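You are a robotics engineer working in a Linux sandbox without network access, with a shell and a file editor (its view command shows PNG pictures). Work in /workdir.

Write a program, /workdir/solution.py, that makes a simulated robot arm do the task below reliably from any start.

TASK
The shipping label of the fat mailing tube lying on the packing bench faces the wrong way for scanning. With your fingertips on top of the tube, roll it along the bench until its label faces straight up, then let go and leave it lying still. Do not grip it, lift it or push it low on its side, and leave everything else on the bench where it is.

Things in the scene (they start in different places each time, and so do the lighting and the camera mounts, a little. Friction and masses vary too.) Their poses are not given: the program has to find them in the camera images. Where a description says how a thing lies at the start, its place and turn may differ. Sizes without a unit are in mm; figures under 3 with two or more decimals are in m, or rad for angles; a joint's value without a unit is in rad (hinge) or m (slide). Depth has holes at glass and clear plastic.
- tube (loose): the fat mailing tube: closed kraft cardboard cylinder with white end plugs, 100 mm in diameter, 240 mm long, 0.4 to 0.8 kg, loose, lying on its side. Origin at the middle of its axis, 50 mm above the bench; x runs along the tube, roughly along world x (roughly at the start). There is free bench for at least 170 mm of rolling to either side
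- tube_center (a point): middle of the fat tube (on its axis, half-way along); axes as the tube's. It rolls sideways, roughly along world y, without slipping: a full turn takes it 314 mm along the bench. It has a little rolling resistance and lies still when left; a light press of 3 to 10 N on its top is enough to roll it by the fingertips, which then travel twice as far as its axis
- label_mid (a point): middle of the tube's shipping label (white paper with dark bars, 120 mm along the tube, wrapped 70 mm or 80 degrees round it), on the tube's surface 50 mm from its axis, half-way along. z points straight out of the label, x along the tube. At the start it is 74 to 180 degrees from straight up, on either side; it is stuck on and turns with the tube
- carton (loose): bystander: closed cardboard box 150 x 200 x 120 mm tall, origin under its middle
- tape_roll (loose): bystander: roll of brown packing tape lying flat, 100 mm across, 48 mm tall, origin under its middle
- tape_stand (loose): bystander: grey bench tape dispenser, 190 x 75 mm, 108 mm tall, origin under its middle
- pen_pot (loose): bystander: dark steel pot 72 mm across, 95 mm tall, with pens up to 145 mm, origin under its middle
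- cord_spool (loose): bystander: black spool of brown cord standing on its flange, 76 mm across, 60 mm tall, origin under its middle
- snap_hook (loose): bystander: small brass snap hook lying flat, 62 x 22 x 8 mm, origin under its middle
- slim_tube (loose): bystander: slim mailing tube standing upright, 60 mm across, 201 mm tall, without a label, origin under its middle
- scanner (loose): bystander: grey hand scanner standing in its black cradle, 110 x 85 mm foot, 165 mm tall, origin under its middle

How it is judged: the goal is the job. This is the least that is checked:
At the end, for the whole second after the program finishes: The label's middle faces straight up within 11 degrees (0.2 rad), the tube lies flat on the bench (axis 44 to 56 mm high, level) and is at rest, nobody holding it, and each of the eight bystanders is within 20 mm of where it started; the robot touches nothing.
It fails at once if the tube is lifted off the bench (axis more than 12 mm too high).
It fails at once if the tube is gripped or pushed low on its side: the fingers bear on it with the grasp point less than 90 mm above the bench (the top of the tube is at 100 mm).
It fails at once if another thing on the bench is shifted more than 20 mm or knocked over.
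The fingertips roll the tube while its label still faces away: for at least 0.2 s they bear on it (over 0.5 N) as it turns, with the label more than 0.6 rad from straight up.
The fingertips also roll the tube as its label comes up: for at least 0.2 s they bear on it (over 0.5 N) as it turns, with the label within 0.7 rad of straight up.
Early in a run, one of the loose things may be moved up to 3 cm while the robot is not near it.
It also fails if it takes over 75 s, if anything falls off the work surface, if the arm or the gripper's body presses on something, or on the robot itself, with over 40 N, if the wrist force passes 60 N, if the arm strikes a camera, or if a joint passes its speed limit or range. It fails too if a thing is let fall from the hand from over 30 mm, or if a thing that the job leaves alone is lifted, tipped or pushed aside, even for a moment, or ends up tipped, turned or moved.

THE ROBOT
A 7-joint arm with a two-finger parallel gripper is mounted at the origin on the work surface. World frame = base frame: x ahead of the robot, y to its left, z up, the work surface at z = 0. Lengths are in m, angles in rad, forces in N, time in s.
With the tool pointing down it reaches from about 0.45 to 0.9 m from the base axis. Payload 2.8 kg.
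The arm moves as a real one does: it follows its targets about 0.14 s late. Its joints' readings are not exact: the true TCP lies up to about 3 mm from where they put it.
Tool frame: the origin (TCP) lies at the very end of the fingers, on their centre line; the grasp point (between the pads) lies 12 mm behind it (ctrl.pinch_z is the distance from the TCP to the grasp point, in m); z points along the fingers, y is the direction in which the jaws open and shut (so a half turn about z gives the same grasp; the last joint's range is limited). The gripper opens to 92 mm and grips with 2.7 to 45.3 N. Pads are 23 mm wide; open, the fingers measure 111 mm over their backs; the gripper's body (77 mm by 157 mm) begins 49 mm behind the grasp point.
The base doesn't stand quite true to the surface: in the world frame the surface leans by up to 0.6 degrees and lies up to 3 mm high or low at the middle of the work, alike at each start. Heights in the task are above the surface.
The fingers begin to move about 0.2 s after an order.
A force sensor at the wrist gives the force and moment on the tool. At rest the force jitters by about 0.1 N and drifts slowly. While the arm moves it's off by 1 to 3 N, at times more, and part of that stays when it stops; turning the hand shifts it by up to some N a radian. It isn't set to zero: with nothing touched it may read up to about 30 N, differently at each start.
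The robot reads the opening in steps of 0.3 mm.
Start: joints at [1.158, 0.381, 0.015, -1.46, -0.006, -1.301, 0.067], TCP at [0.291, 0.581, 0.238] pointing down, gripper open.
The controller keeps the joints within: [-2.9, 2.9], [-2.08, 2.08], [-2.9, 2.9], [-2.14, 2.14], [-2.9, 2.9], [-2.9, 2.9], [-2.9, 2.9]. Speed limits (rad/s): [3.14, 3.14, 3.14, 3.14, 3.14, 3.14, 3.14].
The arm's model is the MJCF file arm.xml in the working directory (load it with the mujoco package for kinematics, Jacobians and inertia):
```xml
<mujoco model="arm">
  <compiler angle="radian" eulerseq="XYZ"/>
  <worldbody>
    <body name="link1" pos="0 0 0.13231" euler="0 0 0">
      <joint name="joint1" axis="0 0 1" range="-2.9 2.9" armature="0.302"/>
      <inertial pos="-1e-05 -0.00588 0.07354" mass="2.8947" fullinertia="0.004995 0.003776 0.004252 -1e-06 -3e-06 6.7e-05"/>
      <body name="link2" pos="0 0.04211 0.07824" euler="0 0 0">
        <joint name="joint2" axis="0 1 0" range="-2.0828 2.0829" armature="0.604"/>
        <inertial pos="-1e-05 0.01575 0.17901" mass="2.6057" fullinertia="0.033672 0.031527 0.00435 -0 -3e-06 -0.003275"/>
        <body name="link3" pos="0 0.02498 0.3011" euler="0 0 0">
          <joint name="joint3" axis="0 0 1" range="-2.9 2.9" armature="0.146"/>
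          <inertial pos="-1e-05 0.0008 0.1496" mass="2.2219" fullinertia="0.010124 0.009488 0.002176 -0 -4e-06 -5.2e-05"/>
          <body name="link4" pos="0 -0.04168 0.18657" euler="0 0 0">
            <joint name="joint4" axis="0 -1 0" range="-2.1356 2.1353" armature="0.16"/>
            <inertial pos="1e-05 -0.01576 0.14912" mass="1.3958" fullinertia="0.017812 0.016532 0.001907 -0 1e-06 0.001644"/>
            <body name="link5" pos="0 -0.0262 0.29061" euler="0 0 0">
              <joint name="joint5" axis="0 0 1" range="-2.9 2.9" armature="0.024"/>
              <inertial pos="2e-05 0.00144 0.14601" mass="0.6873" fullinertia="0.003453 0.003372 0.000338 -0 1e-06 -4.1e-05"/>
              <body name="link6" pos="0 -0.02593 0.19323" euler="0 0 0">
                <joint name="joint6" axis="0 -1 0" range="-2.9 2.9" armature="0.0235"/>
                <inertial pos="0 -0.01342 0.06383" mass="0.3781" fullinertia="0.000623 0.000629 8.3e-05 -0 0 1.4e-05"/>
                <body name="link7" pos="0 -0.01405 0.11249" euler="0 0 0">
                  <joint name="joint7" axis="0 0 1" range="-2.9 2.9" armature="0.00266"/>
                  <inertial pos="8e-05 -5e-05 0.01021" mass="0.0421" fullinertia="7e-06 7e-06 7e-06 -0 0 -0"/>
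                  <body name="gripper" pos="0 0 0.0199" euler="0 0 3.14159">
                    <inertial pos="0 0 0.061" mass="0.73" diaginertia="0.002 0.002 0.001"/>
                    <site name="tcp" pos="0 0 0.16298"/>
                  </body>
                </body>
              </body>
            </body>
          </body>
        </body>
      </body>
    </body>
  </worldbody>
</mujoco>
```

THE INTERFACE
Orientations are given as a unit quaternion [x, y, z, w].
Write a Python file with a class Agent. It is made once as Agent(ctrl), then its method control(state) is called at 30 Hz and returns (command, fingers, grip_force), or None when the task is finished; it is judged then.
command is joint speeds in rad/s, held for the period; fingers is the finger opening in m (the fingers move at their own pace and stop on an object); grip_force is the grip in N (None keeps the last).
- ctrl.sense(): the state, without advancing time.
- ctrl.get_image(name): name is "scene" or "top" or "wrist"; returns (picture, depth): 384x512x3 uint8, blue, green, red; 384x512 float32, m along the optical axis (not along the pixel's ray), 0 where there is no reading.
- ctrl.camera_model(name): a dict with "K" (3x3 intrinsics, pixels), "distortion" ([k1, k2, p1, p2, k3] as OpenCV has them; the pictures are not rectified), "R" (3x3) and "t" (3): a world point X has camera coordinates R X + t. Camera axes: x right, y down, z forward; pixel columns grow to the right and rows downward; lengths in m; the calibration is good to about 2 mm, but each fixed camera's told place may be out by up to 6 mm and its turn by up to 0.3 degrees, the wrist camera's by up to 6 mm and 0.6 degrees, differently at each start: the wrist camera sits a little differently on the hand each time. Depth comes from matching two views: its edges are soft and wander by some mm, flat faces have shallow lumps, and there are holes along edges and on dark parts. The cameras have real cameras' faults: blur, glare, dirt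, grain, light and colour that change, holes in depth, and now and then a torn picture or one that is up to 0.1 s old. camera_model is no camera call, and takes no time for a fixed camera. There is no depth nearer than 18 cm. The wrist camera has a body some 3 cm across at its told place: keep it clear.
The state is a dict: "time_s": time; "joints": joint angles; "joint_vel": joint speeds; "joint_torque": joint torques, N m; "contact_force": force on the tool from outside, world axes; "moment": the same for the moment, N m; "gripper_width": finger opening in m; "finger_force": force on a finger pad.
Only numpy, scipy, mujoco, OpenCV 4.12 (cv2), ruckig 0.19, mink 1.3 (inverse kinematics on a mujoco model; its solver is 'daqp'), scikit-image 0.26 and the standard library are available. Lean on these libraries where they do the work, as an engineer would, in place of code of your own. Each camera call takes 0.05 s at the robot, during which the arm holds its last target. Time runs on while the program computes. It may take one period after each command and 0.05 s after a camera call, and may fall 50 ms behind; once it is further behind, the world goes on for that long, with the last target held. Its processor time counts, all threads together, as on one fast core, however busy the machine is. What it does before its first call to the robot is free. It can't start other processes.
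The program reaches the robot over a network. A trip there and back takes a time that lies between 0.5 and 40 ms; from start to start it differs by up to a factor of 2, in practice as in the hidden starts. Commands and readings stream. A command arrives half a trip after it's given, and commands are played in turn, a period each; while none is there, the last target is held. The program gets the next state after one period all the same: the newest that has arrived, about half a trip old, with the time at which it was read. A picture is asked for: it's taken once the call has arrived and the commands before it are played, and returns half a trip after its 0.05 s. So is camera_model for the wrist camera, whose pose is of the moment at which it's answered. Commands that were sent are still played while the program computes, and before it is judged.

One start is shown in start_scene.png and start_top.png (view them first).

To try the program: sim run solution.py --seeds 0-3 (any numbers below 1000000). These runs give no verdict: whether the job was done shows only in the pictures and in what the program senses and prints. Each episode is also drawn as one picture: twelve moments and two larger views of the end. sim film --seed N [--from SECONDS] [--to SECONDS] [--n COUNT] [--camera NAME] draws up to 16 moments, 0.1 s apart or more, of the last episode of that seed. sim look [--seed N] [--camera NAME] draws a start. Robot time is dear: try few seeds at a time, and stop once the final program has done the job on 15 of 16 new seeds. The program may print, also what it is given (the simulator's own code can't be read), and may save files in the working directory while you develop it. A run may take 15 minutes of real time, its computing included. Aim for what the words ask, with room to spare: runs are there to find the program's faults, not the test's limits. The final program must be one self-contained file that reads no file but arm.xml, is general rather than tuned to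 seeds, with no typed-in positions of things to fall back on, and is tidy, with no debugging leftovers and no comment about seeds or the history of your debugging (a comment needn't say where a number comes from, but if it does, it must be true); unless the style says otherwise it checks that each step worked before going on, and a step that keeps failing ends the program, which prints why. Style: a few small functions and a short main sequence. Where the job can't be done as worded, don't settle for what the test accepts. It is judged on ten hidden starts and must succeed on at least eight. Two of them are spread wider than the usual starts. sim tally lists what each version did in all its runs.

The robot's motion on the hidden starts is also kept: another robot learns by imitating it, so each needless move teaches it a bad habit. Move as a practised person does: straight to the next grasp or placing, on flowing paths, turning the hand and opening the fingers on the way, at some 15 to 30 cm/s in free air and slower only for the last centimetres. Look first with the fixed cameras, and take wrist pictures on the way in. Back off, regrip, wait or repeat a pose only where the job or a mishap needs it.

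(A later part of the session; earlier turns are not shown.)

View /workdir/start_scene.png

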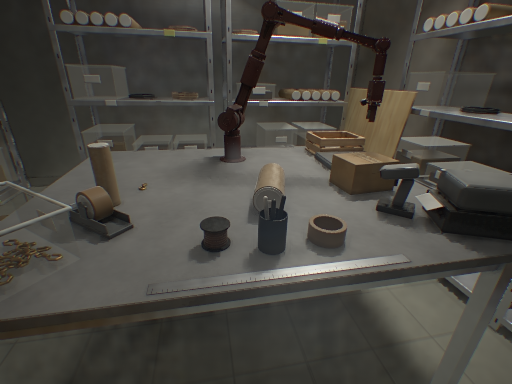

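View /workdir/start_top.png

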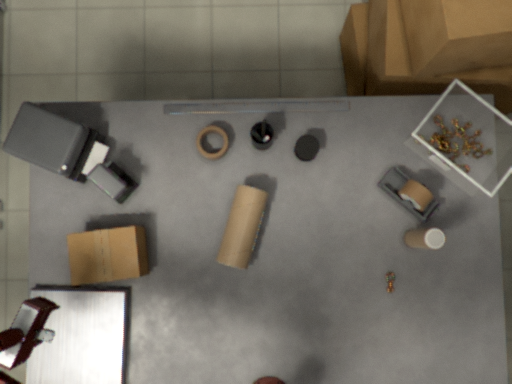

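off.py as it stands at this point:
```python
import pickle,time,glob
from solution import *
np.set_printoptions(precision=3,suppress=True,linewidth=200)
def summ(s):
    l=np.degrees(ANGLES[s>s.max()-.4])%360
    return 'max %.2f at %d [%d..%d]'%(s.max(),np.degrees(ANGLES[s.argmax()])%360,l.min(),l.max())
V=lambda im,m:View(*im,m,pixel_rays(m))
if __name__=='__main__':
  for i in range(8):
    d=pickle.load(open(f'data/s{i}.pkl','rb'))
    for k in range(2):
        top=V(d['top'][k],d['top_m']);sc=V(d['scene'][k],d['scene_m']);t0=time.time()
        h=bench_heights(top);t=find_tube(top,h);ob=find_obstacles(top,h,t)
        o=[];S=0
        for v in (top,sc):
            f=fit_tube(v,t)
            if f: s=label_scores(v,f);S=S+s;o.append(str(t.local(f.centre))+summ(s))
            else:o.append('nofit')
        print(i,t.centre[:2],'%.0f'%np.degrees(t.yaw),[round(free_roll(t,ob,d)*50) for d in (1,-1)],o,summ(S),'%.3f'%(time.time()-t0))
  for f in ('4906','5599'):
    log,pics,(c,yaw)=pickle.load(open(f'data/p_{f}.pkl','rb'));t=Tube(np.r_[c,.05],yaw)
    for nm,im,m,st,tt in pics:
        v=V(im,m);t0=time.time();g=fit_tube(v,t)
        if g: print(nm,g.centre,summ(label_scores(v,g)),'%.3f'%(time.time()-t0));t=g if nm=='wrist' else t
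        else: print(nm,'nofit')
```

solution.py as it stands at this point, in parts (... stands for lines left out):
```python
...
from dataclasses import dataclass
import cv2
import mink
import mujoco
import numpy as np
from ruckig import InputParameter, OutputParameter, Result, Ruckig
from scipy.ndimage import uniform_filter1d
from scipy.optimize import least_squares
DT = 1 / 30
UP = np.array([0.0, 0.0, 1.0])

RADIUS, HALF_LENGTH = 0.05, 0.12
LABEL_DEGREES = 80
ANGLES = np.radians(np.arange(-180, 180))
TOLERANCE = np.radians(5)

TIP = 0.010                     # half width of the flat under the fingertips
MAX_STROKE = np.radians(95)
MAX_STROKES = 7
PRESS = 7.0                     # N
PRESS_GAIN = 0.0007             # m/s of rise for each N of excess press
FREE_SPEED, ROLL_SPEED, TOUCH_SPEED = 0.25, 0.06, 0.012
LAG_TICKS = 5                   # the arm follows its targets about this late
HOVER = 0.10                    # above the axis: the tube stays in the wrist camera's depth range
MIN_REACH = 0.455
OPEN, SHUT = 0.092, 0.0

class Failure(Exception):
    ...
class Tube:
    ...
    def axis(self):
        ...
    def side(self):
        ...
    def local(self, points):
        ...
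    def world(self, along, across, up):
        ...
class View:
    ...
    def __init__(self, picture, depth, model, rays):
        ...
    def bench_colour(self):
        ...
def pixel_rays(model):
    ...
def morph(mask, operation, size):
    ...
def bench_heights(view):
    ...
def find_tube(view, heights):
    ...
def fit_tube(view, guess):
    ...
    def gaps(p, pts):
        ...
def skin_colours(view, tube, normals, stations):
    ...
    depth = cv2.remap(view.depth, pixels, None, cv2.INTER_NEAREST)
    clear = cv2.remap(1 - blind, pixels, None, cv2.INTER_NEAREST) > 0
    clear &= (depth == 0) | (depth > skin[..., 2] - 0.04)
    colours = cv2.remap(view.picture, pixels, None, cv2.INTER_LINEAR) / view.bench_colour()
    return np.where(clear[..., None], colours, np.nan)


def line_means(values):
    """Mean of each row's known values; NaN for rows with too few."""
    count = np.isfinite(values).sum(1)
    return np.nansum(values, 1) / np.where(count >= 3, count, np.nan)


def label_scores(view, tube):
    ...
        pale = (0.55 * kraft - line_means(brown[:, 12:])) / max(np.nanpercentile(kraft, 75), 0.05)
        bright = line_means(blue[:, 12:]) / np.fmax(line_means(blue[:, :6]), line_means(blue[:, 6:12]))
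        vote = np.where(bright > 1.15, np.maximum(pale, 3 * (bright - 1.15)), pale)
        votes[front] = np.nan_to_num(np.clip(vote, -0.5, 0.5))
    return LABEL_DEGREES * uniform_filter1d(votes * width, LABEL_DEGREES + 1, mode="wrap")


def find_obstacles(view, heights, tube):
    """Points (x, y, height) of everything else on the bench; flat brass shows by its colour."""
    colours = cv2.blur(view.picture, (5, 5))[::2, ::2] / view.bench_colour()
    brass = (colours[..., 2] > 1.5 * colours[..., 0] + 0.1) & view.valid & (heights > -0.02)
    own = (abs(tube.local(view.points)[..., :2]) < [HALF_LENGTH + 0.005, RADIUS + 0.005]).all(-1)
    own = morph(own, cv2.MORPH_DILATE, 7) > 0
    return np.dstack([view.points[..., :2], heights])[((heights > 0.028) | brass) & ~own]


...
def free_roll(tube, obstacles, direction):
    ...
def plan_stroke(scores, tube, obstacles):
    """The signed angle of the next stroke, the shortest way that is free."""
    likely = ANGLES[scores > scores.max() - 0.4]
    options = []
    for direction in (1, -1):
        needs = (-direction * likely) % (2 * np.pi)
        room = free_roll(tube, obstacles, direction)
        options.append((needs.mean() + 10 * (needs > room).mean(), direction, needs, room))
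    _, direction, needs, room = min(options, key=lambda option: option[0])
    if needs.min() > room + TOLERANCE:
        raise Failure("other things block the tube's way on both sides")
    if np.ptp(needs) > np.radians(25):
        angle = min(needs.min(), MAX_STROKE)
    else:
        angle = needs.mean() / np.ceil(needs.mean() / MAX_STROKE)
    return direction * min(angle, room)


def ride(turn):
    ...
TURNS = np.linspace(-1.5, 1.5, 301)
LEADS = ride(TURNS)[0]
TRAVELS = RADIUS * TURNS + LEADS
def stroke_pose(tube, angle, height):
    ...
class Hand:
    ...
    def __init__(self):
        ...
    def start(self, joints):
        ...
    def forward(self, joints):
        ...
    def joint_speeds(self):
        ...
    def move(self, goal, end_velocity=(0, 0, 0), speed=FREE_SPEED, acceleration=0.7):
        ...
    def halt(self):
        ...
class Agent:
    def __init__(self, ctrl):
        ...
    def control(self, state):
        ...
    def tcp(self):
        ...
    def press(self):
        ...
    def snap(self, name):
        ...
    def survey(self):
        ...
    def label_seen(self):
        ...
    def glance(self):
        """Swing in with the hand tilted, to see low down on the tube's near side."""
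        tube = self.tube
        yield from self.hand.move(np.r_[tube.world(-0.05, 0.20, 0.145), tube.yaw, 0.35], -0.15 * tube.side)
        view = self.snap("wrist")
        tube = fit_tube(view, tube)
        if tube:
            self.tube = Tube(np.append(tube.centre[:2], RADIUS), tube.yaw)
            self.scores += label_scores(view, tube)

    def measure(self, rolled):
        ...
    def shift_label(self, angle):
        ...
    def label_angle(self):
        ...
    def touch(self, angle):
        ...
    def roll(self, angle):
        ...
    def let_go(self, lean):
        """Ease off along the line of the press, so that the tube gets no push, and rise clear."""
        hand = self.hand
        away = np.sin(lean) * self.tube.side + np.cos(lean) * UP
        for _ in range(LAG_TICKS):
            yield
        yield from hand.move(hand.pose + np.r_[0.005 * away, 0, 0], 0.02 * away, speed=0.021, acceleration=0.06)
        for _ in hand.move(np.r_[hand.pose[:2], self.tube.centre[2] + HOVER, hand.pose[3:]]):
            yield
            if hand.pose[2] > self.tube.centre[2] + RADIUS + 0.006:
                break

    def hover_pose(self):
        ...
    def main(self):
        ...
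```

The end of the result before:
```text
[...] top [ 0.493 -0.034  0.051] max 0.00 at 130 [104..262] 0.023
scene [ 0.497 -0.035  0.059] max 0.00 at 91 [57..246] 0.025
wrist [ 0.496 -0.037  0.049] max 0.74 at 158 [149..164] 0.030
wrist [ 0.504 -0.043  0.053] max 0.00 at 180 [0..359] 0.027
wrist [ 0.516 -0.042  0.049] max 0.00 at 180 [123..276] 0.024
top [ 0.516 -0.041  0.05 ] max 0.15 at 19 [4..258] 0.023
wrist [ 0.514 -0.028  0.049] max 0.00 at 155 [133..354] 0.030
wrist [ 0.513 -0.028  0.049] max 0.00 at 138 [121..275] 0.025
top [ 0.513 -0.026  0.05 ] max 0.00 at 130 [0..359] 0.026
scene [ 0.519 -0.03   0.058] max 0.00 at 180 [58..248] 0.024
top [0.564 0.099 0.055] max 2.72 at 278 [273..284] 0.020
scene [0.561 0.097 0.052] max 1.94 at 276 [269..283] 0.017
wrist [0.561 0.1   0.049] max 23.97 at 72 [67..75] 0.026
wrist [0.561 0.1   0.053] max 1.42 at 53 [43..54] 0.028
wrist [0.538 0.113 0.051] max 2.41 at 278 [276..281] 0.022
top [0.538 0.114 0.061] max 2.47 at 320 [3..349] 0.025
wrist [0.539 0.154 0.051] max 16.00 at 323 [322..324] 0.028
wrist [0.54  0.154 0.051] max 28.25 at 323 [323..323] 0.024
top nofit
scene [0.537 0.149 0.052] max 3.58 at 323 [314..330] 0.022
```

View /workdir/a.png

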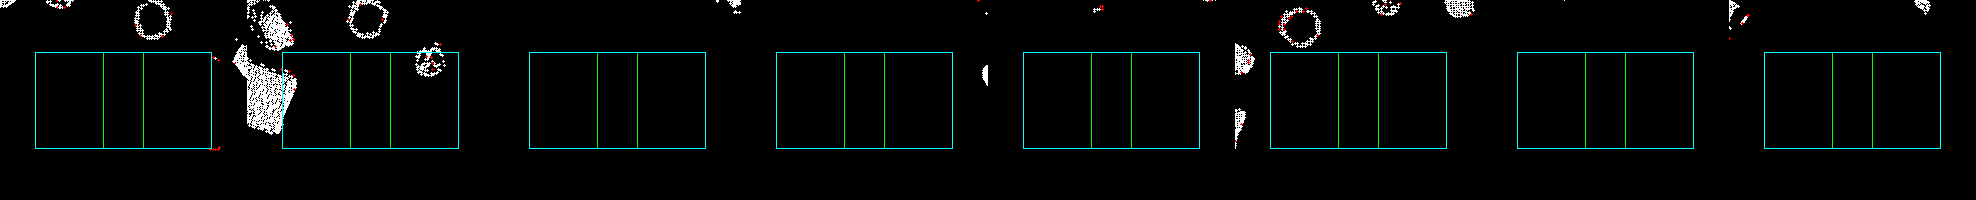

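```bash
cd /workdir; python - <<'E'
s=open('solution.py').read()
a=s.index('def line_means');b=s.index('def find_obstacles')
s=s[:a]+'''def line_means(values, columns):
    """Mean of each row's known values in the chosen columns; NaN for rows with too few."""
    count = np.isfinite(values[:, columns]).sum(1)
    return np.nansum(values[:, columns], 1) / np.where(count >= 3, count, np.nan)


def label_scores(view, tube):
    """How well each of ANGLES suits the label's middle, in pixels of evidence.

    Each line along the tube votes: for the label if its middle is less brown than
    its ends, against if it is as brown, and not at all if it is hidden. Colour smears
    near the outline, so there a step in brightness at the label's ends counts too.
    """
    normals = np.outer(np.sin(ANGLES), tube.side) + np.outer(np.cos(ANGLES), UP)
    sight = view.eye - tube.centre - RADIUS * normals
    distance = np.linalg.norm(sight, axis=1)
    facing = (normals * sight).sum(1) / distance
    front = facing > 0
    facing, radius_px = facing[front], view.model["K"][0, 0] * RADIUS / distance[front]
    near_outline = radius_px * (1 - np.sqrt(1 - facing ** 2)) < 7

    stations = np.linspace(-0.102, 0.102, 35)
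    inner, outer = abs(stations) < 0.055, abs(stations) > 0.065
    colours = skin_colours(view, tube, normals[front], stations)
    blue, brown = colours[..., 0] + 0.05, colours[..., 2] - colours[..., 0]
    kraft = line_means(brown, outer)
    votes = np.zeros(len(ANGLES))
    if np.isfinite(kraft).any():
        vote = (0.55 * kraft - line_means(brown, inner)) / max(np.nanpercentile(kraft, 75), 0.05)
        edges = [abs(stations - edge) < 0.027 for edge in (-0.06, 0.06)]
        step = np.fmin(*(line_means(blue, edge & inner) / line_means(blue, edge & outer) for edge in edges))
        vote = np.where(near_outline & (step > 1.15), np.fmax(vote, 3 * (step - 1.15)), vote)
        votes[front] = np.nan_to_num(np.clip(vote, -0.5, 0.5)) * facing * radius_px * np.radians(1)
    return LABEL_DEGREES * uniform_filter1d(votes, LABEL_DEGREES + 1, mode="wrap")


'''+s[b:]
s=s.replace("tube.yaw, 0.35]","tube.yaw, 0.45]")
open('solution.py','w').write(s)
E
OMP_NUM_THREADS=1 python off.py
cat > hook.py <<'E'

import pickle
Base=Agent
_plan=plan_stroke
class Agent(Base):
    def __init__(s,c):
        s.log=[];s.pics=[];s.ph='go';s.ev=[];super().__init__(c)
    def snap(s,n):
        v=super().snap(n);s.pics.append((n,(v.picture,v.depth),v.model,s.state['time_s'],s.tube,s.ph));return v
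    def say(s,w):
        l=np.degrees(ANGLES[s.scores>s.scores.max()-.4])%360
        print('%5.2f %s c=%s yaw %.1f label %.0f score %.1f [%d..%d] room %s'%(s.state['time_s'],w,(s.tube.centre*1e3).round(1),np.degrees(s.tube.yaw),np.degrees(s.label_angle()),s.scores.max(),l.min(),l.max(),[round(min(999,free_roll(s.tube,s.obstacles,d)*50)) for d in (1,-1)]))
    def survey(s): super().survey();s.say('survey');s.key=int(s.tube.centre[0]*1e4)
    def glance(s): yield from super().glance();s.say('glance')
    def measure(s,rolled):
        p=s.tube;yield from super().measure(rolled);s.say('measure (d %s)'%(p.local(s.tube.centre)*1e3).round(1))
    def touch(s,a):
        s.ph='touch';s.t0=s.tube;r=yield from super().touch(a)
        L=s.tube.local(s.tcp());print('      touch %.0f deg: lead %.1f height err %.1f'%(np.degrees(a),L[1]*1e3,1e3*(L[2]-ride(np.interp(L[1],LEADS,TURNS))[1])));return r
    def roll(s,a):
        s.ph='roll';k=len(s.forces);s.k=k;yield from super().roll(a);s.ph='go'
    def let_go(s,l):
        if s.ph=='roll':
            f=np.array(s.forces[s.k:])-s.tare;print('      press',f[::6].round(0).astype(int).tolist(),'min %.1f max %.1f low z %.1f'%(f.min(),f.max(),1e3*min(x[3][2] for x in s.log)))
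        s.ph='rel';yield from super().let_go(l)
    def control(s,st):
        r=super().control(st)
        s.log.append((s.ph,st['time_s'],s.hand.pose.copy(),s.tcp(),st['contact_force'],s.tare,getattr(s,'t0',None) and (s.t0.centre,s.t0.yaw),st['joints']))
        if r is None:
            pickle.dump((s.log,[(n,i,m,t,u and (u.centre,u.yaw),p) for n,i,m,t,u,p in s.pics]),open('data/r_%d.pkl'%s.key,'wb'));print('      saved',s.key)
        return r
E
cat solution.py hook.py > dev.py; sim run dev.py --seeds 4-5
```

```text
0 [ 0.557 -0.106] 2 [423, 188] ['[ 0.    -0.003  0.007]max 0.03 at 119 [104..266]', '[-0.006 -0.005  0.011]max 0.00 at 180 [74..275]'] max 0.03 at 119 [104..261] 0.075
0 [ 0.558 -0.108] 3 [428, 224] ['[-0.003 -0.002  0.006]max 0.10 at 116 [102..264]', '[-0.002 -0.004  0.011]max 0.00 at 113 [67..271]'] max 0.10 at 116 [102..258] 0.077
1 [0.588 0.173] 16 [137, 68] ['[-0.     0.003  0.008]max 0.00 at 124 [98..261]', '[ 0.006 -0.007 -0.004]max 1.47 at 225 [219..236]'] max 1.47 at 225 [219..236] 0.069
1 [0.586 0.173] 17 [136, 75] ['[0.001 0.002 0.008]max 0.00 at 232 [99..262]', '[ 0.011 -0.008 -0.003]max 1.50 at 228 [220..242]'] max 1.50 at 228 [220..242] 0.066
2 [ 0.564 -0.055] -25 [345, 296] ['[-0.    -0.001  0.006]max 0.00 at 131 [109..261]', '[-0.007 -0.003  0.   ]max 0.00 at 180 [122..307]'] max 0.00 at 158 [123..261] 0.056
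2 [ 0.564 -0.055] -26 [275, 297] ['[ 0.    -0.001  0.007]max 0.00 at 180 [107..261]', '[-0.004 -0.003  0.   ]max 0.00 at 180 [122..308]'] max 0.00 at 180 [123..261] 0.055
3 [ 0.41  -0.123] 1 [443, 219] ['[-0.    -0.003  0.009]max 0.62 at 271 [264..278]', '[0.004 0.003 0.001]max 0.27 at 272 [83..290]'] max 0.89 at 271 [266..277] 0.058
3 [ 0.413 -0.122] 1 [444, 221] ['[ 0.    -0.004  0.008]max 1.18 at 275 [268..282]', '[-0.001  0.001  0.001]max 0.28 at 272 [84..290]'] max 1.44 at 274 [269..280] 0.062
4 [ 0.49  -0.032] 8 [359, 292] ['[ 0.003 -0.002  0.001]max 0.00 at 180 [104..262]', '[ 0.013 -0.004  0.008]max 0.00 at 92 [58..249]'] max 0.00 at 180 [104..247] 0.060
4 [ 0.492 -0.032] 7 [364, 294] ['[ 0.    -0.     0.001]max 0.00 at 130 [101..260]', '[ 0.004 -0.004  0.008]max 0.00 at 180 [58..249]'] max 0.00 at 180 [101..247] 0.063
5 [0.561 0.096] -2 [190, 406] ['[0.003 0.003 0.006]max 2.19 at 275 [271..282]', '[ 0.004 -0.     0.002]max 1.78 at 275 [268..282]'] max 3.97 at 275 [272..279] 0.058
5 [0.56  0.096] -2 [191, 405] ['[0.003 0.003 0.006]max 2.24 at 276 [272..283]', '[0.001 0.    0.001]max 1.75 at 276 [269..283]'] max 3.99 at 276 [273..280] 0.062
6 [ 0.488 -0.019] 15 [366, 351] ['[-0.001 -0.     0.009]max 3.20 at 75 [68..79]', '[0.005 0.004 0.002]max 0.00 at 180 [26..229]'] max 3.20 at 75 [69..79] 0.071
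6 [ 0.485 -0.02 ] 15 [348, 352] ['[-0.    -0.001  0.008]max 3.08 at 76 [71..80]', '[0.007 0.004 0.002]max 0.00 at 79 [29..232]'] max 3.08 at 76 [71..80] 0.072
7 [0.505 0.031] 32 [396, 378] ['[-0.002 -0.001  0.003]max 0.00 at 128 [104..262]', '[0.01  0.003 0.006]max 0.75 at 210 [203..222]'] max 0.75 at 210 [203..222] 0.064
7 [0.504 0.032] 33 [365, 378] ['[-0.001 -0.001  0.002]max 0.00 at 128 [102..259]', '[0.005 0.002 0.007]max 0.80 at 209 [201..221]'] max 0.80 at 209 [201..221] 0.065
top [ 0.493 -0.034  0.051] max 0.00 at 180 [104..262] 0.023
scene [ 0.497 -0.035  0.059] max 0.00 at 91 [57..246] 0.027
wrist [ 0.496 -0.037  0.049] max 0.57 at 159 [149..169] 0.029
wrist [ 0.504 -0.043  0.053] max 0.00 at 180 [0..359] 0.031
wrist [ 0.516 -0.042  0.049] max 0.00 at 180 [123..276] 0.029
top [ 0.516 -0.041  0.05 ] max 0.00 at 180 [106..263] 0.024
wrist [ 0.514 -0.028  0.049] max 0.00 at 155 [133..354] 0.029
wrist [ 0.513 -0.028  0.049] max 0.00 at 138 [121..275] 0.027
top [ 0.513 -0.026  0.05 ] max 0.05 at 2 [0..359] 0.023
scene [ 0.519 -0.03   0.058] max 0.00 at 91 [59..248] 0.025
top [0.564 0.099 0.055] max 2.21 at 276 [271..283] 0.021
scene [0.561 0.097 0.052] max 1.86 at 276 [269..283] 0.021
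wrist [0.561 0.1   0.049] max 0.00 at 180 [156..345] 0.027
wrist [0.561 0.1   0.053] max 0.00 at 164 [0..359] 0.026
wrist [0.538 0.113 0.051] max 2.67 at 278 [276..281] 0.026
top [0.538 0.114 0.061] max 2.13 at 274 [2..348] 0.024
wrist [0.539 0.154 0.051] max 14.61 at 323 [322..324] 0.025
wrist [0.54  0.154 0.051] max 25.66 at 323 [322..323] 0.019
top nofit
scene [0.537 0.149 0.052] max 3.73 at 323 [315..332] 0.021
seed 4: ran (15.94 s)
  peaks (forces smoothed over 0.04 s; joint_speed as a share of its limit): {'wrist_N': 13.95, 'joint_speed': 0.46}
  printed:
     0.00 survey c=[490.  -32.5  50. ] yaw 7.6 label -180 score 0.0 [104..245] room [359, 292]
     2.14 glance c=[490.9 -38.8  50. ] yaw 7.7 label 160 score 0.4 [149..171] room [366, 286]
     3.33 measure (d [24.  -6.9 -0.6]) c=[515.5 -42.5  49.4] yaw 7.8 label 160 score 0.4 [149..171] room [373, 282]
          touch -80 deg: lead 30.5 height err 4.7
          press [4, 8, 8, 8, 8, 12, 9, 8, 8, 7, 5, 5, 6, 6] min 4.0 max 14.4 low z 95.5
     9.11 measure (d [-1.2  6.1  0.5]) c=[ 523.3 -108.2   49.9] yaw 7.3 label 80 score 12.8 [78..81] room [439, 214]
          touch -80 deg: lead 31.0 height err 4.1
          press [4, 7, 8, 9, 9, 11, 9, 9, 8, 8, 5, 6, 6, 6] min 4.0 max 14.0 low z 94.7
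    14.59 measure (d [-0.7  3.1  1.3]) c=[ 531.4 -176.    51.2] yaw 7.2 label 2 score 43.1 [1..3] room [507, 146]
    Done in 2 strokes: label 2 degrees from straight up
          saved 4900
seed 5: ran (9.91 s)
  peaks (forces smoothed over 0.04 s; joint_speed as a share of its limit): {'wrist_N': 8.11, 'joint_speed': 0.23}
  printed:
     0.00 survey c=[561.   96.3  50. ] yaw -2.2 label -85 score 3.8 [272..280] room [190, 406]
     2.84 measure (d [3.2 4.9 0.8]) c=[564.4 101.1  50.8] yaw -3.0 label -84 score 6.4 [274..278] room [187, 411]
          touch 84 deg: lead -38.6 height err 5.3
          press [4, 5, 6, 5, 5, 7, 5, 6, 6, 6, 4, 3, 3, 2] min 2.1 max 8.3 low z 96.0
     8.56 measure (d [-0.4 -1.4  0.2]) c=[567.7 171.5  51.1] yaw -3.4 label -3 score 30.7 [356..358] room [117, 482]
    Done in 1 strokes: label -3 degrees from straight up
          saved 5609
seed 4 drawn, picture: /workdir/pics/film_12_4.png
seed 5 drawn, picture: /workdir/pics/film_12_5.png
2 run
```

View /workdir/pics/film_12_4.png

```bash
cd /workdir; cat > tr.py <<'E'
import pickle,sys,numpy as np
from solution import Tube
np.set_printoptions(precision=1,suppress=True,linewidth=200)
log,pics=pickle.load(open(f'data/r_{sys.argv[1]}.pkl','rb'))
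a,b,n=float(sys.argv[2]),float(sys.argv[3]),int(sys.argv[4])
T=Tube(*[l[6] for l in log if l[6]][0])
for k in range(1,len(log),n):
    l=log[k]
    if a<=l[1]<=b: print(l[0],'%.2f'%l[1],T.local(l[2][:3])*1e3,T.local(l[3])*1e3,'v %.0f'%(1e3*np.linalg.norm(l[3]-log[k-1][3])/max(1e-3,l[1]-log[k-1][1])),'F %.1f %.1f'%((l[4]-log[0][4])@T.side,l[4][2]-l[5]))
E
python tr.py 4900 0 10.5 3; python tr.py 5609 3.5 9 3
```

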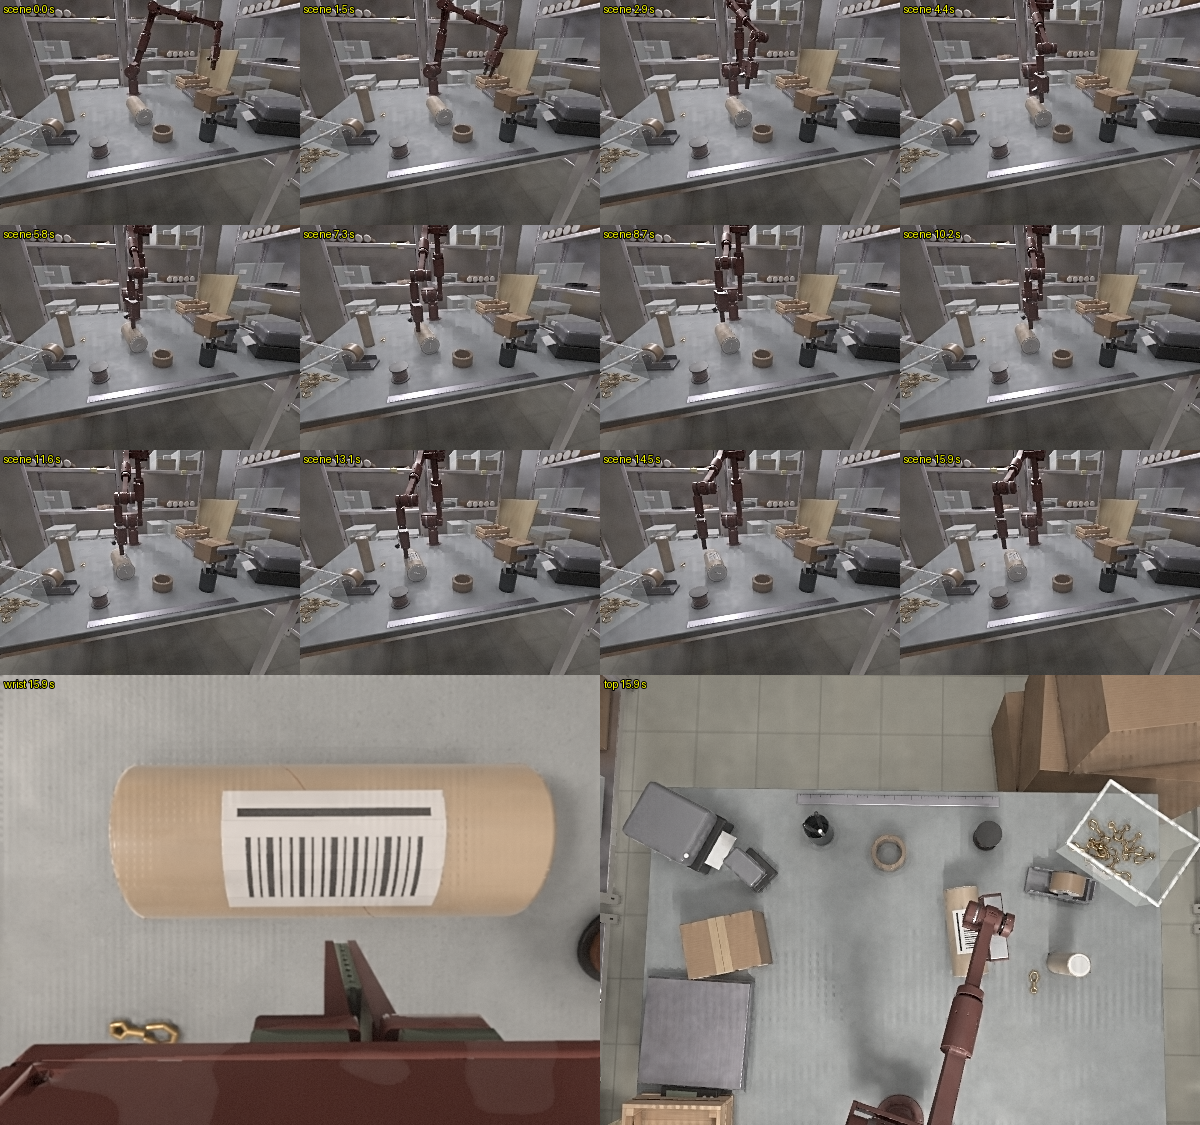

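```text
go 0.14 [-140.9  650.3  186.8] [-141.   650.5  187. ] v 0 F -0.1 -3.6
go 0.24 [-138.5  647.   185. ] [-140.7  650.1  187.2] v 9 F 0.0 -3.4
go 0.34 [-133.4  637.2  182.8] [-138.7  648.   187.6] v 42 F -0.2 -3.5
go 0.44 [-128.7  620.4  180.6] [-135.5  642.   186.4] v 91 F 0.9 -3.5
go 0.54 [-124.8  597.5  178.3] [-130.2  631.   185.4] v 139 F 0.9 -3.3
go 0.64 [-121.3  572.   176.1] [-125.8  612.4  181.5] v 215 F -0.2 -3.4
go 0.74 [-117.8  546.2  173.9] [-121.6  589.   179.1] v 247 F 0.3 -3.6
go 0.84 [-114.3  520.5  171.7] [-117.8  563.8  177. ] v 258 F 0.5 -3.4
go 0.94 [-110.8  494.8  169.5] [-114.1  538.2  174.9] v 260 F 1.0 -4.5
go 1.04 [-107.2  469.1  167.3] [-110.6  512.4  172.7] v 260 F 0.5 -3.7
go 1.14 [-103.7  443.4  165.1] [-107.   486.7  170.5] v 260 F 0.8 -3.4
go 1.24 [-100.2  417.7  162.9] [-103.5  461.   168.3] v 260 F -0.4 -3.1
go 1.34 [-96.7 392.  160.7] [-100.   435.2  166.1] v 260 F -0.3 -3.4
go 1.44 [-93.2 366.3 158.5] [-96.6 409.4 163.9] v 262 F -0.1 -4.2
go 1.54 [-89.7 340.6 156.3] [-93.2 383.5 161.8] v 260 F -1.0 -4.1
go 1.64 [-86.2 314.9 154.1] [-89.7 357.7 159.6] v 260 F -0.4 -2.8
go 1.74 [-82.7 289.1 151.9] [-86.2 332.  157.4] v 260 F -0.4 -4.2
go 1.84 [-79.2 263.6 149.7] [-82.7 306.2 155.2] v 260 F -0.2 -2.9
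go 1.94 [-75.5 240.4 147.5] [-79.2 280.5 153. ] v 259 F -1.0 -2.4
go 2.04 [-73.5 222.5 145.7] [-75.6 255.9 150.9] v 242 F -0.6 -2.7
go 2.14 [-73.4 207.3 145.6] [-72.5 233.9 148.8] v 213 F 1.7 -3.2
go 2.29 [-72.1 190.6 144. ] [-71.6 210.2 147.7] v 109 F 0.1 -3.3
go 2.39 [-67.2 168.8 139. ] [-71.7 200.5 146.5] v 117 F 1.4 -3.7
go 2.49 [-60.7 144.1 133. ] [-68.4 182.  143.5] v 207 F -0.2 -3.2
go 2.59 [-54.1 119.2 127. ] [-62.9 160.1 138.4] v 240 F -0.1 -3.6
go 2.69 [-47.5  94.4 121.1] [-56.9 135.6 132.6] v 265 F 0.1 -2.9
go 2.79 [-40.6  71.5 115.1] [-50.9 109.6 126.7] v 273 F -0.3 -2.9
go 2.89 [-33.1  54.3 109.2] [-46.8  84.4 119.9] v 260 F 0.5 -2.4
go 2.99 [-26.5  44.3 103.5] [-40.8  60.  114.7] v 245 F -1.4 -3.7
go 3.09 [-24.1  41.1 100.8] [-35.3  45.6 108.9] v 151 F -1.4 -4.6
go 3.19 [-23.9  40.8 100.6] [-29.2  37.8 104.7] v 76 F -1.2 -3.7
go 3.29 [-23.9  40.8 100.6] [-27.   36.1 102.9] v 23 F -0.5 -3.5
touch 3.44 [-23.3  40.4  99.9] [-24.9  38.7 102.4] v 32 F -1.1 0.1
touch 3.54 [-19.6  39.3  95.3] [-24.1  41.1 102. ] v 20 F 0.9 0.1
touch 3.64 [-14.7  38.   84.8] [-22.4  39.6  99.4] v 57 F 0.4 -0.2
touch 3.74 [-9.7 36.8 71.9] [-17.8  37.8  92.2] v 102 F -0.6 0.5
touch 3.84 [-4.7 35.5 60.4] [-13.   35.9  81. ] v 130 F -0.4 0.8
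touch 3.94 [-0.8 34.4 54.1] [-8.3 33.8 69. ] v 127 F -0.7 -0.6
touch 4.04 [-0.  33.9 52. ] [-4.2 31.1 59.8] v 90 F -1.8 -1.1
touch 4.14 [ 0.  33.9 50.8] [-0.8 30.9 55.3] v 45 F -0.7 -0.3
touch 4.24 [ 0.  33.9 49.6] [ 0.6 30.4 53.4] v 15 F -1.1 -0.4
touch 4.34 [ 0.  33.9 48.4] [-0.1 30.1 52.5] v 13 F -0.6 -0.2
touch 4.44 [ 0.  33.9 47.2] [ 0.4 30.  51.7] v 15 F -0.7 -0.0
touch 4.54 [ 0.  33.9 46. ] [ 0.9 30.2 50.9] v 9 F -0.1 1.1
roll 4.64 [ 0.2 33.7 45.6] [ 1.1 30.7 50. ] v 12 F 0.0 4.4
roll 4.74 [ 0.7 32.1 45.8] [ 1.2 32.5 49.1] v 27 F 0.3 5.7
roll 4.84 [ 1.  29.1 46.5] [ 1.2 32.6 48.7] v 2 F 0.8 7.6
roll 4.94 [ 1.1 24.6 47.5] [ 1.2 31.5 48.7] v 18 F 1.7 9.0
roll 5.04 [ 1.  18.7 48.6] [ 1.2 28.4 49.4] v 39 F 1.7 8.5
roll 5.14 [ 0.9 12.7 49.5] [ 1.2 23.3 50.4] v 56 F 1.7 8.5
roll 5.24 [ 0.8  6.7 50.2] [ 1.2 17.3 51.4] v 62 F 0.9 7.7
roll 5.34 [ 0.7  0.6 50.7] [ 1.2 11.1 52.2] v 63 F 0.2 8.0
roll 5.44 [ 0.6 -5.4 51. ] [ 1.2  4.8 52.9] v 63 F 0.3 7.6
roll 5.54 [  0.4 -11.5  51.4] [ 1.3 -1.5 54.5] v 69 F 0.5 13.7
roll 5.64 [  0.3 -17.5  51.8] [ 1.3 -8.9 55. ] v 76 F 0.7 11.7
roll 5.74 [  0.2 -23.5  52. ] [  1.3 -16.9  55.2] v 78 F -1.3 8.8
roll 5.84 [  0.1 -29.6  52.1] [  1.3 -21.9  55.2] v 38 F -0.4 9.2
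roll 5.94 [  0.  -35.6  52.2] [  1.3 -27.4  55.3] v 58 F -0.4 7.9
roll 6.04 [ -0.1 -41.7  52.2] [  1.3 -33.5  55.4] v 62 F -0.5 7.6
roll 6.14 [ -0.2 -47.7  52.3] [  1.3 -39.8  55.4] v 62 F -0.4 7.0
roll 6.24 [ -0.3 -53.8  52.2] [  1.3 -46.   55.5] v 62 F -0.4 7.8
roll 6.34 [ -0.4 -59.8  52. ] [  1.3 -52.4  55.5] v 64 F -0.4 7.5
roll 6.44 [ -0.5 -65.8  51.5] [  1.3 -58.6  55.3] v 62 F -0.7 7.3
roll 6.54 [ -0.6 -71.9  50.9] [  1.3 -64.8  55. ] v 62 F -0.7 7.6
roll 6.64 [ -0.7 -77.9  49.9] [  1.  -70.8  53.8] v 62 F -0.8 4.9
roll 6.74 [ -0.8 -84.   48.7] [  0.7 -77.   53. ] v 64 F -0.4 5.1
roll 6.84 [ -0.9 -90.   47.3] [  0.5 -83.4  52.1] v 63 F -0.9 5.0
roll 6.94 [ -1.  -96.   45.8] [  0.2 -89.6  51. ] v 64 F -0.9 6.5
roll 7.04 [  -1.  -101.    44.4] [  0.1 -95.8  49.7] v 63 F -1.7 6.1
roll 7.14 [  -0.8 -104.5   43.4] [   0.1 -101.6   48.4] v 56 F -2.1 5.7
roll 7.24 [  -0.3 -106.5   42.8] [  -0.3 -106.4   47. ] v 48 F -2.0 5.5
roll 7.34 [  -0.  -107.    42.5] [  -0.5 -110.1   46. ] v 32 F -2.0 5.6
rel 7.44 [  -0.  -107.    42.5] [  -0.4 -111.7   45.5] v 12 F -2.3 5.1
rel 7.54 [   0.  -107.    42.6] [  -0.4 -112.3   45.3] v 4 F -2.3 5.4
rel 7.64 [   0.  -107.4   43. ] [  -0.4 -112.4   45.3] v 1 F -1.8 5.4
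rel 7.74 [   0.  -107.8   44.1] [  -0.4 -112.6   45.3] v 2 F -2.0 4.6
rel 7.84 [   0.  -108.2   45.7] [  -0.5 -112.4   45.5] v 8 F -1.9 4.4
rel 7.94 [  -0.  -108.7   47.7] [  -0.6 -111.2   45.8] v 10 F -1.4 4.1
rel 8.04 [  -0.  -108.9   50.3] [  -1.3 -110.8   46.4] v 14 F -1.1 2.0
rel 8.14 [  -0.  -108.8   56.8] [  -2.8 -110.4   47.6] v 26 F -0.9 -0.0
go 8.24 [  -0.5 -108.1   68.6] [  -4.4 -110.    52.1] v 63 F -0.7 -0.5
go 8.34 [  -1.2 -103.2   82.2] [  -3.1 -110.5   61.9] v 114 F -0.2 -0.4
go 8.44 [ -0.9 -91.9  93.5] [  -2.1 -109.4   75. ] v 139 F -0.6 0.1
go 8.54 [ -0.1 -76.2  99. ] [  -2.1 -102.    87.8] v 152 F -0.8 0.1
go 8.64 [  0.8 -60.  100. ] [ -1.5 -88.9  97.5] v 171 F -1.3 -0.3
go 8.74 [  1.2 -47.2 100. ] [  1.  -73.3 102. ] v 163 F -0.5 -0.1
go 8.84 [  0.7 -40.9 100. ] [  1.5 -57.6 102.5] v 155 F 0.2 -0.2
go 8.94 [  0.  -39.5 100. ] [  0.9 -45.9 102.1] v 76 F -0.3 -0.6
go 9.04 [ -0.  -39.5 100. ] [  0.4 -41.3 101.9] v 25 F -0.3 0.3
touch 9.19 [ -0.1 -39.3  99.8] [ -0.5 -41.6 101.7] v 8 F -0.6 -0.0
touch 9.29 [ -0.2 -38.2  96.9] [ -0.9 -42.7 101.6] v 14 F -0.5 0.0
touch 9.39 [ -0.4 -37.   88.2] [ -1.5 -43.9 100.6] v 17 F -1.1 0.2
touch 9.49 [ -0.5 -35.8  75.8] [ -0.9 -42.2  96.1] v 72 F -0.5 0.5
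touch 9.59 [ -0.6 -34.6  63.7] [ -0.9 -40.1  85.9] v 117 F -0.6 0.7
touch 9.69 [ -0.8 -33.4  55.8] [ -1.3 -38.8  73.5] v 124 F -0.9 0.3
touch 9.79 [ -0.9 -32.5  53. ] [ -1.8 -37.7  63. ] v 93 F -1.2 -0.1
touch 9.89 [ -0.9 -32.5  51.7] [ -1.8 -36.4  57.1] v 46 F -0.9 0.0
touch 9.99 [ -0.9 -32.5  50.5] [ -1.6 -35.7  54.6] v 20 F -0.5 0.3
touch 10.09 [ -0.9 -32.5  49.3] [ -1.4 -35.4  53.2] v 14 F -0.7 -0.1
touch 10.19 [ -0.9 -32.5  48.1] [ -1.4 -35.3  51.9] v 13 F -0.4 -0.1
touch 10.29 [ -0.9 -32.5  46.9] [ -1.4 -35.3  50.7] v 11 F -0.2 1.0
roll 10.39 [ -0.9 -32.5  46.1] [ -1.1 -35.2  50. ] v 8 F 0.2 3.3
roll 10.49 [ -0.5 -33.5  46.2] [ -0.9 -34.4  49.2] v 15 F 0.1 5.2
touch 3.59 [  0.  -35.4  50.7] [ -0.  -39.8  57.4] v 60 F 0.0 -0.5
touch 3.69 [  0.  -35.4  49.5] [  0.5 -39.   54. ] v 25 F -0.1 0.0
touch 3.79 [  0.  -35.4  48.3] [  0.8 -38.6  52.4] v 14 F -0.6 -0.1
touch 3.89 [  0.  -35.4  47.1] [  0.8 -38.4  51.1] v 12 F -0.1 -0.2
touch 3.99 [  0.  -35.4  45.9] [  0.8 -38.3  49.9] v 12 F -0.1 0.3
touch 4.09 [  0.  -35.4  44.7] [  0.8 -38.3  48.6] v 12 F -0.6 -0.1
touch 4.19 [  0.  -35.4  43.5] [  0.8 -38.3  47.4] v 13 F -0.3 0.3
touch 4.29 [  0.  -35.4  42.3] [  1.  -38.5  46.5] v 8 F -0.9 2.6
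roll 4.39 [  0.2 -34.9  42.4] [  1.2 -38.8  45.8] v 7 F -1.3 5.0
roll 4.49 [  0.3 -32.9  43. ] [  1.3 -39.   45.4] v 5 F -1.3 5.9
roll 4.59 [  0.4 -29.4  43.9] [  1.2 -39.8  45.3] v 9 F -1.6 4.9
roll 4.69 [  0.4 -24.5  45.3] [  1.2 -39.2  45.4] v 20 F -1.7 5.9
roll 4.79 [  0.4 -18.5  46.7] [  1.1 -35.4  46.2] v 44 F -2.0 5.0
roll 4.89 [  0.4 -12.5  47.8] [  1.  -29.9  47.4] v 64 F -1.0 4.4
roll 4.99 [ 0.3 -6.5 48.8] [  0.8 -22.8  48.6] v 72 F -1.2 4.7
roll 5.09 [ 0.3 -0.5 49.5] [  0.8 -14.8  49.7] v 86 F -0.3 5.4
roll 5.19 [ 0.2  5.5 50. ] [ 0.6 -7.8 50.4] v 61 F -0.6 4.6
roll 5.29 [ 0.2 11.5 50.3] [ 0.6 -2.1 51.4] v 62 F -0.9 8.3
roll 5.39 [ 0.1 17.5 50.6] [ 0.6  4.3 52.1] v 64 F -0.1 6.3
roll 5.49 [ 0.1 23.6 50.6] [ 0.6 10.7 52.3] v 65 F -0.4 5.8
roll 5.59 [ 0.  29.6 50.5] [ 0.5 17.4 52.3] v 67 F -0.1 5.2
roll 5.69 [-0.  35.6 50.3] [ 0.5 23.9 52.3] v 65 F -0.6 5.4
roll 5.79 [-0.  41.6 50.3] [ 0.4 30.2 52.2] v 62 F -0.5 6.1
roll 5.89 [-0.1 47.6 50.2] [ 0.4 36.2 52.2] v 60 F -0.6 6.1
roll 5.99 [-0.1 53.6 50.2] [ 0.4 42.3 52.2] v 60 F -0.6 6.3
roll 6.09 [-0.2 59.6 50.1] [ 0.3 48.3 52.1] v 60 F -0.2 5.6
roll 6.19 [-0.2 65.6 49.9] [ 0.3 54.4 52. ] v 62 F -0.9 5.4
roll 6.29 [-0.3 71.6 49.5] [ 0.2 60.7 51.8] v 63 F -0.1 4.0
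roll 6.39 [-0.3 77.6 48.8] [ 0.1 66.7 51.1] v 57 F -0.1 2.5
roll 6.49 [-0.4 83.6 47.9] [ 0.1 72.1 50.4] v 54 F -0.5 2.5
roll 6.59 [-0.4 89.6 46.9] [ 0.2 77.6 49.7] v 56 F 0.2 3.0
roll 6.69 [-0.4 95.5 45.7] [ 0.3 83.3 48.9] v 59 F 0.5 3.2
roll 6.79 [ -0.4 100.2  44.6] [ 0.3 89.1 47.9] v 58 F -0.2 2.3
roll 6.89 [ -0.3 103.4  43.7] [ 0.3 94.4 46.9] v 50 F 0.6 2.4
roll 6.99 [ -0.1 105.   43. ] [ 0.4 98.6 45.9] v 39 F 0.8 2.5
roll 7.09 [  0.  105.3  42.7] [  0.5 101.5  45.1] v 24 F 0.4 3.1
rel 7.19 [  0.  105.3  42.7] [  0.7 102.9  44.7] v 11 F 0.5 3.2
rel 7.29 [  0.  105.4  42.7] [  1.  103.4  44.6] v 3 F 0.3 3.0
rel 7.39 [  0.  105.6  43.2] [  1.1 103.4  44.6] v 3 F 0.2 2.5
rel 7.49 [  0.  105.9  44.3] [  1.4 103.1  44.7] v 4 F 0.4 2.4
rel 7.59 [  0.  106.1  45.9] [  1.5 103.   45. ] v 4 F -0.0 1.7
rel 7.69 [  0.  106.5  47.9] [  1.4 102.7  45.4] v 5 F -0.2 0.5
rel 7.79 [ -0.  106.6  50.6] [  1.5 102.4  46.4] v 15 F -0.4 0.3
rel 7.89 [ -0.  106.6  57.2] [  1.8 101.9  49. ] v 32 F -0.2 -0.3
go 7.99 [ -0.  106.6  69. ] [  2.2 101.   54. ] v 64 F -0.8 -0.6
go 8.09 [ -0.  106.6  82.4] [  2.  101.7  63.5] v 109 F -0.7 -0.1
go 8.19 [ -0.  106.6  93.6] [  2.  102.4  76.2] v 132 F -0.3 -0.4
go 8.29 [ -0.  106.6  99. ] [  2.1 103.   88.7] v 118 F 0.2 0.3
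go 8.39 [ -0.  106.6 100. ] [  2.  103.3  97.4] v 69 F -0.4 -0.1
go 8.49 [ -0.  106.6 100. ] [  1.7 103.4 100.9] v 21 F -0.2 -0.1
```

```bash
cd /workdir; python - <<'E'
s=open('solution.py').read()
s=s.replace("TIP = 0.010                     # half width of the flat under the fingertips","TIP = 0.0115                    # half width of the flat under the fingertips")
s=s.replace("PRESS_GAIN = 0.0007","PRESS_GAIN = 0.0009")
s=s.replace('''        for _ in range(LAG_TICKS):
            yield
        yield from hand.move(hand.pose +''','''        yield from hand.move(hand.pose +''')
s=s.replace("scores.max() - 0.4]","scores.max() - 0.3]")
open('solution.py','w').write(s)
E
cat solution.py hook.py > dev.py; sim run dev.py --seeds 0-3;sim run dev.py --seeds 7
```

```text
seed 0: ran (15.62 s)
  peaks (forces smoothed over 0.04 s; joint_speed as a share of its limit): {'wrist_N': 16.55, 'joint_speed': 0.37}
  printed:
     0.00 survey c=[ 557.3 -106.2   50. ] yaw 1.7 label 119 score 0.0 [104..261] room [423, 188]
     2.41 glance c=[ 554.5 -114.1   50. ] yaw 1.7 label 114 score 10.5 [112..116] room [431, 170]
     3.62 measure (d [  2.6 -17.7   6.5]) c=[ 557.6 -131.7   56.5] yaw 1.8 label 113 score 4.3 [111..115] room [449, 163]
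          touch -56 deg: lead 21.2 height err -1.5
          press [4, 8, 13, 9, 7, 7, 7, 6, 4, 3, 3] min 2.3 max 19.0 low z 100.6
     9.04 measure (d [-1.3  1.6  0.7]) c=[ 557.9 -180.6   57.2] yaw 1.4 label 55 score 33.4 [54..56] room [497, 113]
          touch -56 deg: lead 20.8 height err -2.1
          press [4, 7, 13, 9, 9, 8, 7, 7, 4, 4, 4] min 3.7 max 15.2 low z 100.1
    14.27 measure (d [-1.9  0.8  1.1]) c=[ 557.2 -229.8   58.4] yaw 1.1 label 1 score 45.0 [1..2] room [546, 55]
    Done in 2 strokes: label 1 degrees from straight up
          saved 5573
seed 1: ran (15.3 s)
  peaks (forces smoothed over 0.04 s; joint_speed as a share of its limit): {'wrist_N': 16.54, 'joint_speed': 0.29}
  printed:
     0.00 survey c=[588.5 173.5  50. ] yaw 16.1 label -132 score 1.4 [219..246] room [137, 68]
     2.51 measure (d [-2.  -9.5  2.5]) c=[589.3 163.8  52.5] yaw 16.0 label -132 score 1.4 [219..246] room [147, 58]
          touch 64 deg: lead -31.7 height err -1.4
          press [4, 5, 8, 10, 11, 17, 12, 5, 6, 7, 3] min 2.7 max 17.3 low z 95.6
     8.12 measure (d [ 0.2  0.  -0.4]) c=[574.5 216.3  52.1] yaw 16.1 label -75 score 4.2 [282..287] room [92, 113]
          touch 75 deg: lead -36.2 height err -1.6
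          press [4, 5, 9, 11, 11, 9, 13, 7, 8, 8, 9, 5, 4] min 3.5 max 16.5 low z 92.6
    13.94 measure (d [-0.3 -1.4  0.8]) c=[556.8 276.6  52.9] yaw 15.8 label -4 score 13.6 [354..357] room [29, 175]
    Done in 2 strokes: label -4 degrees from straight up
          saved 5884
seed 2: ran (15.94 s)
  peaks (forces smoothed over 0.04 s; joint_speed as a share of its limit): {'wrist_N': 13.14, 'joint_speed': 0.27}
  printed:
     0.00 survey c=[564.3 -54.6  50. ] yaw -25.2 label 159 score 0.0 [124..261] room [345, 296]
     2.21 glance c=[568.6 -48.6  50. ] yaw -25.3 label 109 score 1.0 [100..158] room [338, 303]
     3.39 measure (d [2.3 0.1 4.7]) c=[570.7 -49.4  54.7] yaw -25.4 label 131 score 0.9 [123..161] room [338, 303]
          touch -95 deg: lead 39.7 height err 1.6
          press [5, 9, 7, 7, 7, 9, 7, 8, 7, 8, 3, 3, 1, 0, 1] min -0.3 max 18.4 low z 91.8
     9.51 measure (d [1.2 2.6 0.9]) c=[ 536.7 -123.7   55.6] yaw -25.4 label 63 score 26.5 [58..64] room [419, 221]
          touch -62 deg: lead 24.3 height err -0.6
          press [4, 8, 9, 13, 10, 10, 9, 8, 3, 2, 1] min 0.5 max 14.6 low z 90.8
    14.59 measure (d [ 0.1 -1.   1.3]) c=[ 512.7 -174.4   56.9] yaw -25.3 label 3 score 45.6 [2..4] room [475, 165]
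    Done in 2 strokes: label 3 degrees from straight up
          saved 5643
seed 3: ran (19.12 s)
  peaks (forces smoothed over 0.04 s; joint_speed as a share of its limit): {'wrist_N': 15.84, 'joint_speed': 0.24}
  printed:
     0.00 survey c=[ 409.7 -122.8   50. ] yaw 0.6 label -89 score 0.9 [266..277] room [443, 219]
     3.74 measure (d [22.2 -6.7  8.2]) c=[ 432.  -129.2   58.2] yaw 1.7 label -89 score 1.8 [269..274] room [449, 213]
          touch 88 deg: lead -41.0 height err -3.4
          press [4, 5, 7, 8, 8, 9, 11, 12, 9, 8, 7, 6, 3, 2, 1] min 1.3 max 16.0 low z 93.9
    10.12 measure (d [ 0.5 -0.1  0.3]) c=[430.3 -53.2  58.5] yaw 1.2 label -6 score 29.0 [353..356] room [373, 289]
          touch 6 deg: lead -5.7 height err -3.6
          press [5, 9, 12] min 5.3 max 12.2 low z 93.9
    13.84 measure (d [ 0.4  9.5 -0.3]) c=[430.5 -41.6  58.2] yaw 1.4 label 7 score 39.4 [6..8] room [362, 301]
          touch -7 deg: lead 0.4 height err -3.4
          press [6, 9, 11, 8] min 6.1 max 11.1 low z 93.9
    17.77 measure (d [-0.1 -0.   0.1]) c=[430.6 -48.7  58.2] yaw 1.4 label -1 score 35.8 [358..359] room [369, 293]
    Done in 3 strokes: label -1 degrees from straight up
          saved 4097
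seed 0 drawn, picture: /workdir/pics/film_16_0.png
seed 1 drawn, picture: /workdir/pics/film_16_1.png
seed 2 drawn, picture: /workdir/pics/film_16_2.png
seed 3 drawn, picture: /workdir/pics/film_16_3.png
4 run
seed 7: ran (15.76 s)
  peaks (forces smoothed over 0.04 s; joint_speed as a share of its limit): {'wrist_N': 16.0, 'joint_speed': 0.31}
  printed:
     0.00 survey c=[504.8  30.7  50. ] yaw 32.1 label -150 score 0.8 [203..222] room [396, 378]
     3.08 measure (d [-0.7  2.1  5. ]) c=[503.   32.1  55. ] yaw 33.4 label -150 score 0.8 [203..222] room [393, 378]
          touch 74 deg: lead -34.7 height err -1.9
          press [4, 5, 7, 8, 10, 14, 11, 9, 8, 8, 3] min 3.0 max 13.7 low z 95.9
     8.69 measure (d [ 0.7 -2.6 -0.2]) c=[470.   83.5  54.8] yaw 33.3 label -82 score 3.2 [276..280] room [332, 440]
          touch 82 deg: lead -38.0 height err -2.4
          press [4, 5, 7, 8, 10, 9, 13, 10, 8, 7, 4, 3] min 2.3 max 16.2 low z 93.4
    14.41 measure (d [ 0.2 -0.9  0.8]) c=[431.6 142.2  55.6] yaw 33.3 label -3 score 27.8 [356..358] room [261, 510]
    Done in 2 strokes: label -3 degrees from straight up
          saved 5047
seed 7 drawn, picture: /workdir/pics/film_17_7.png
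1 run
```

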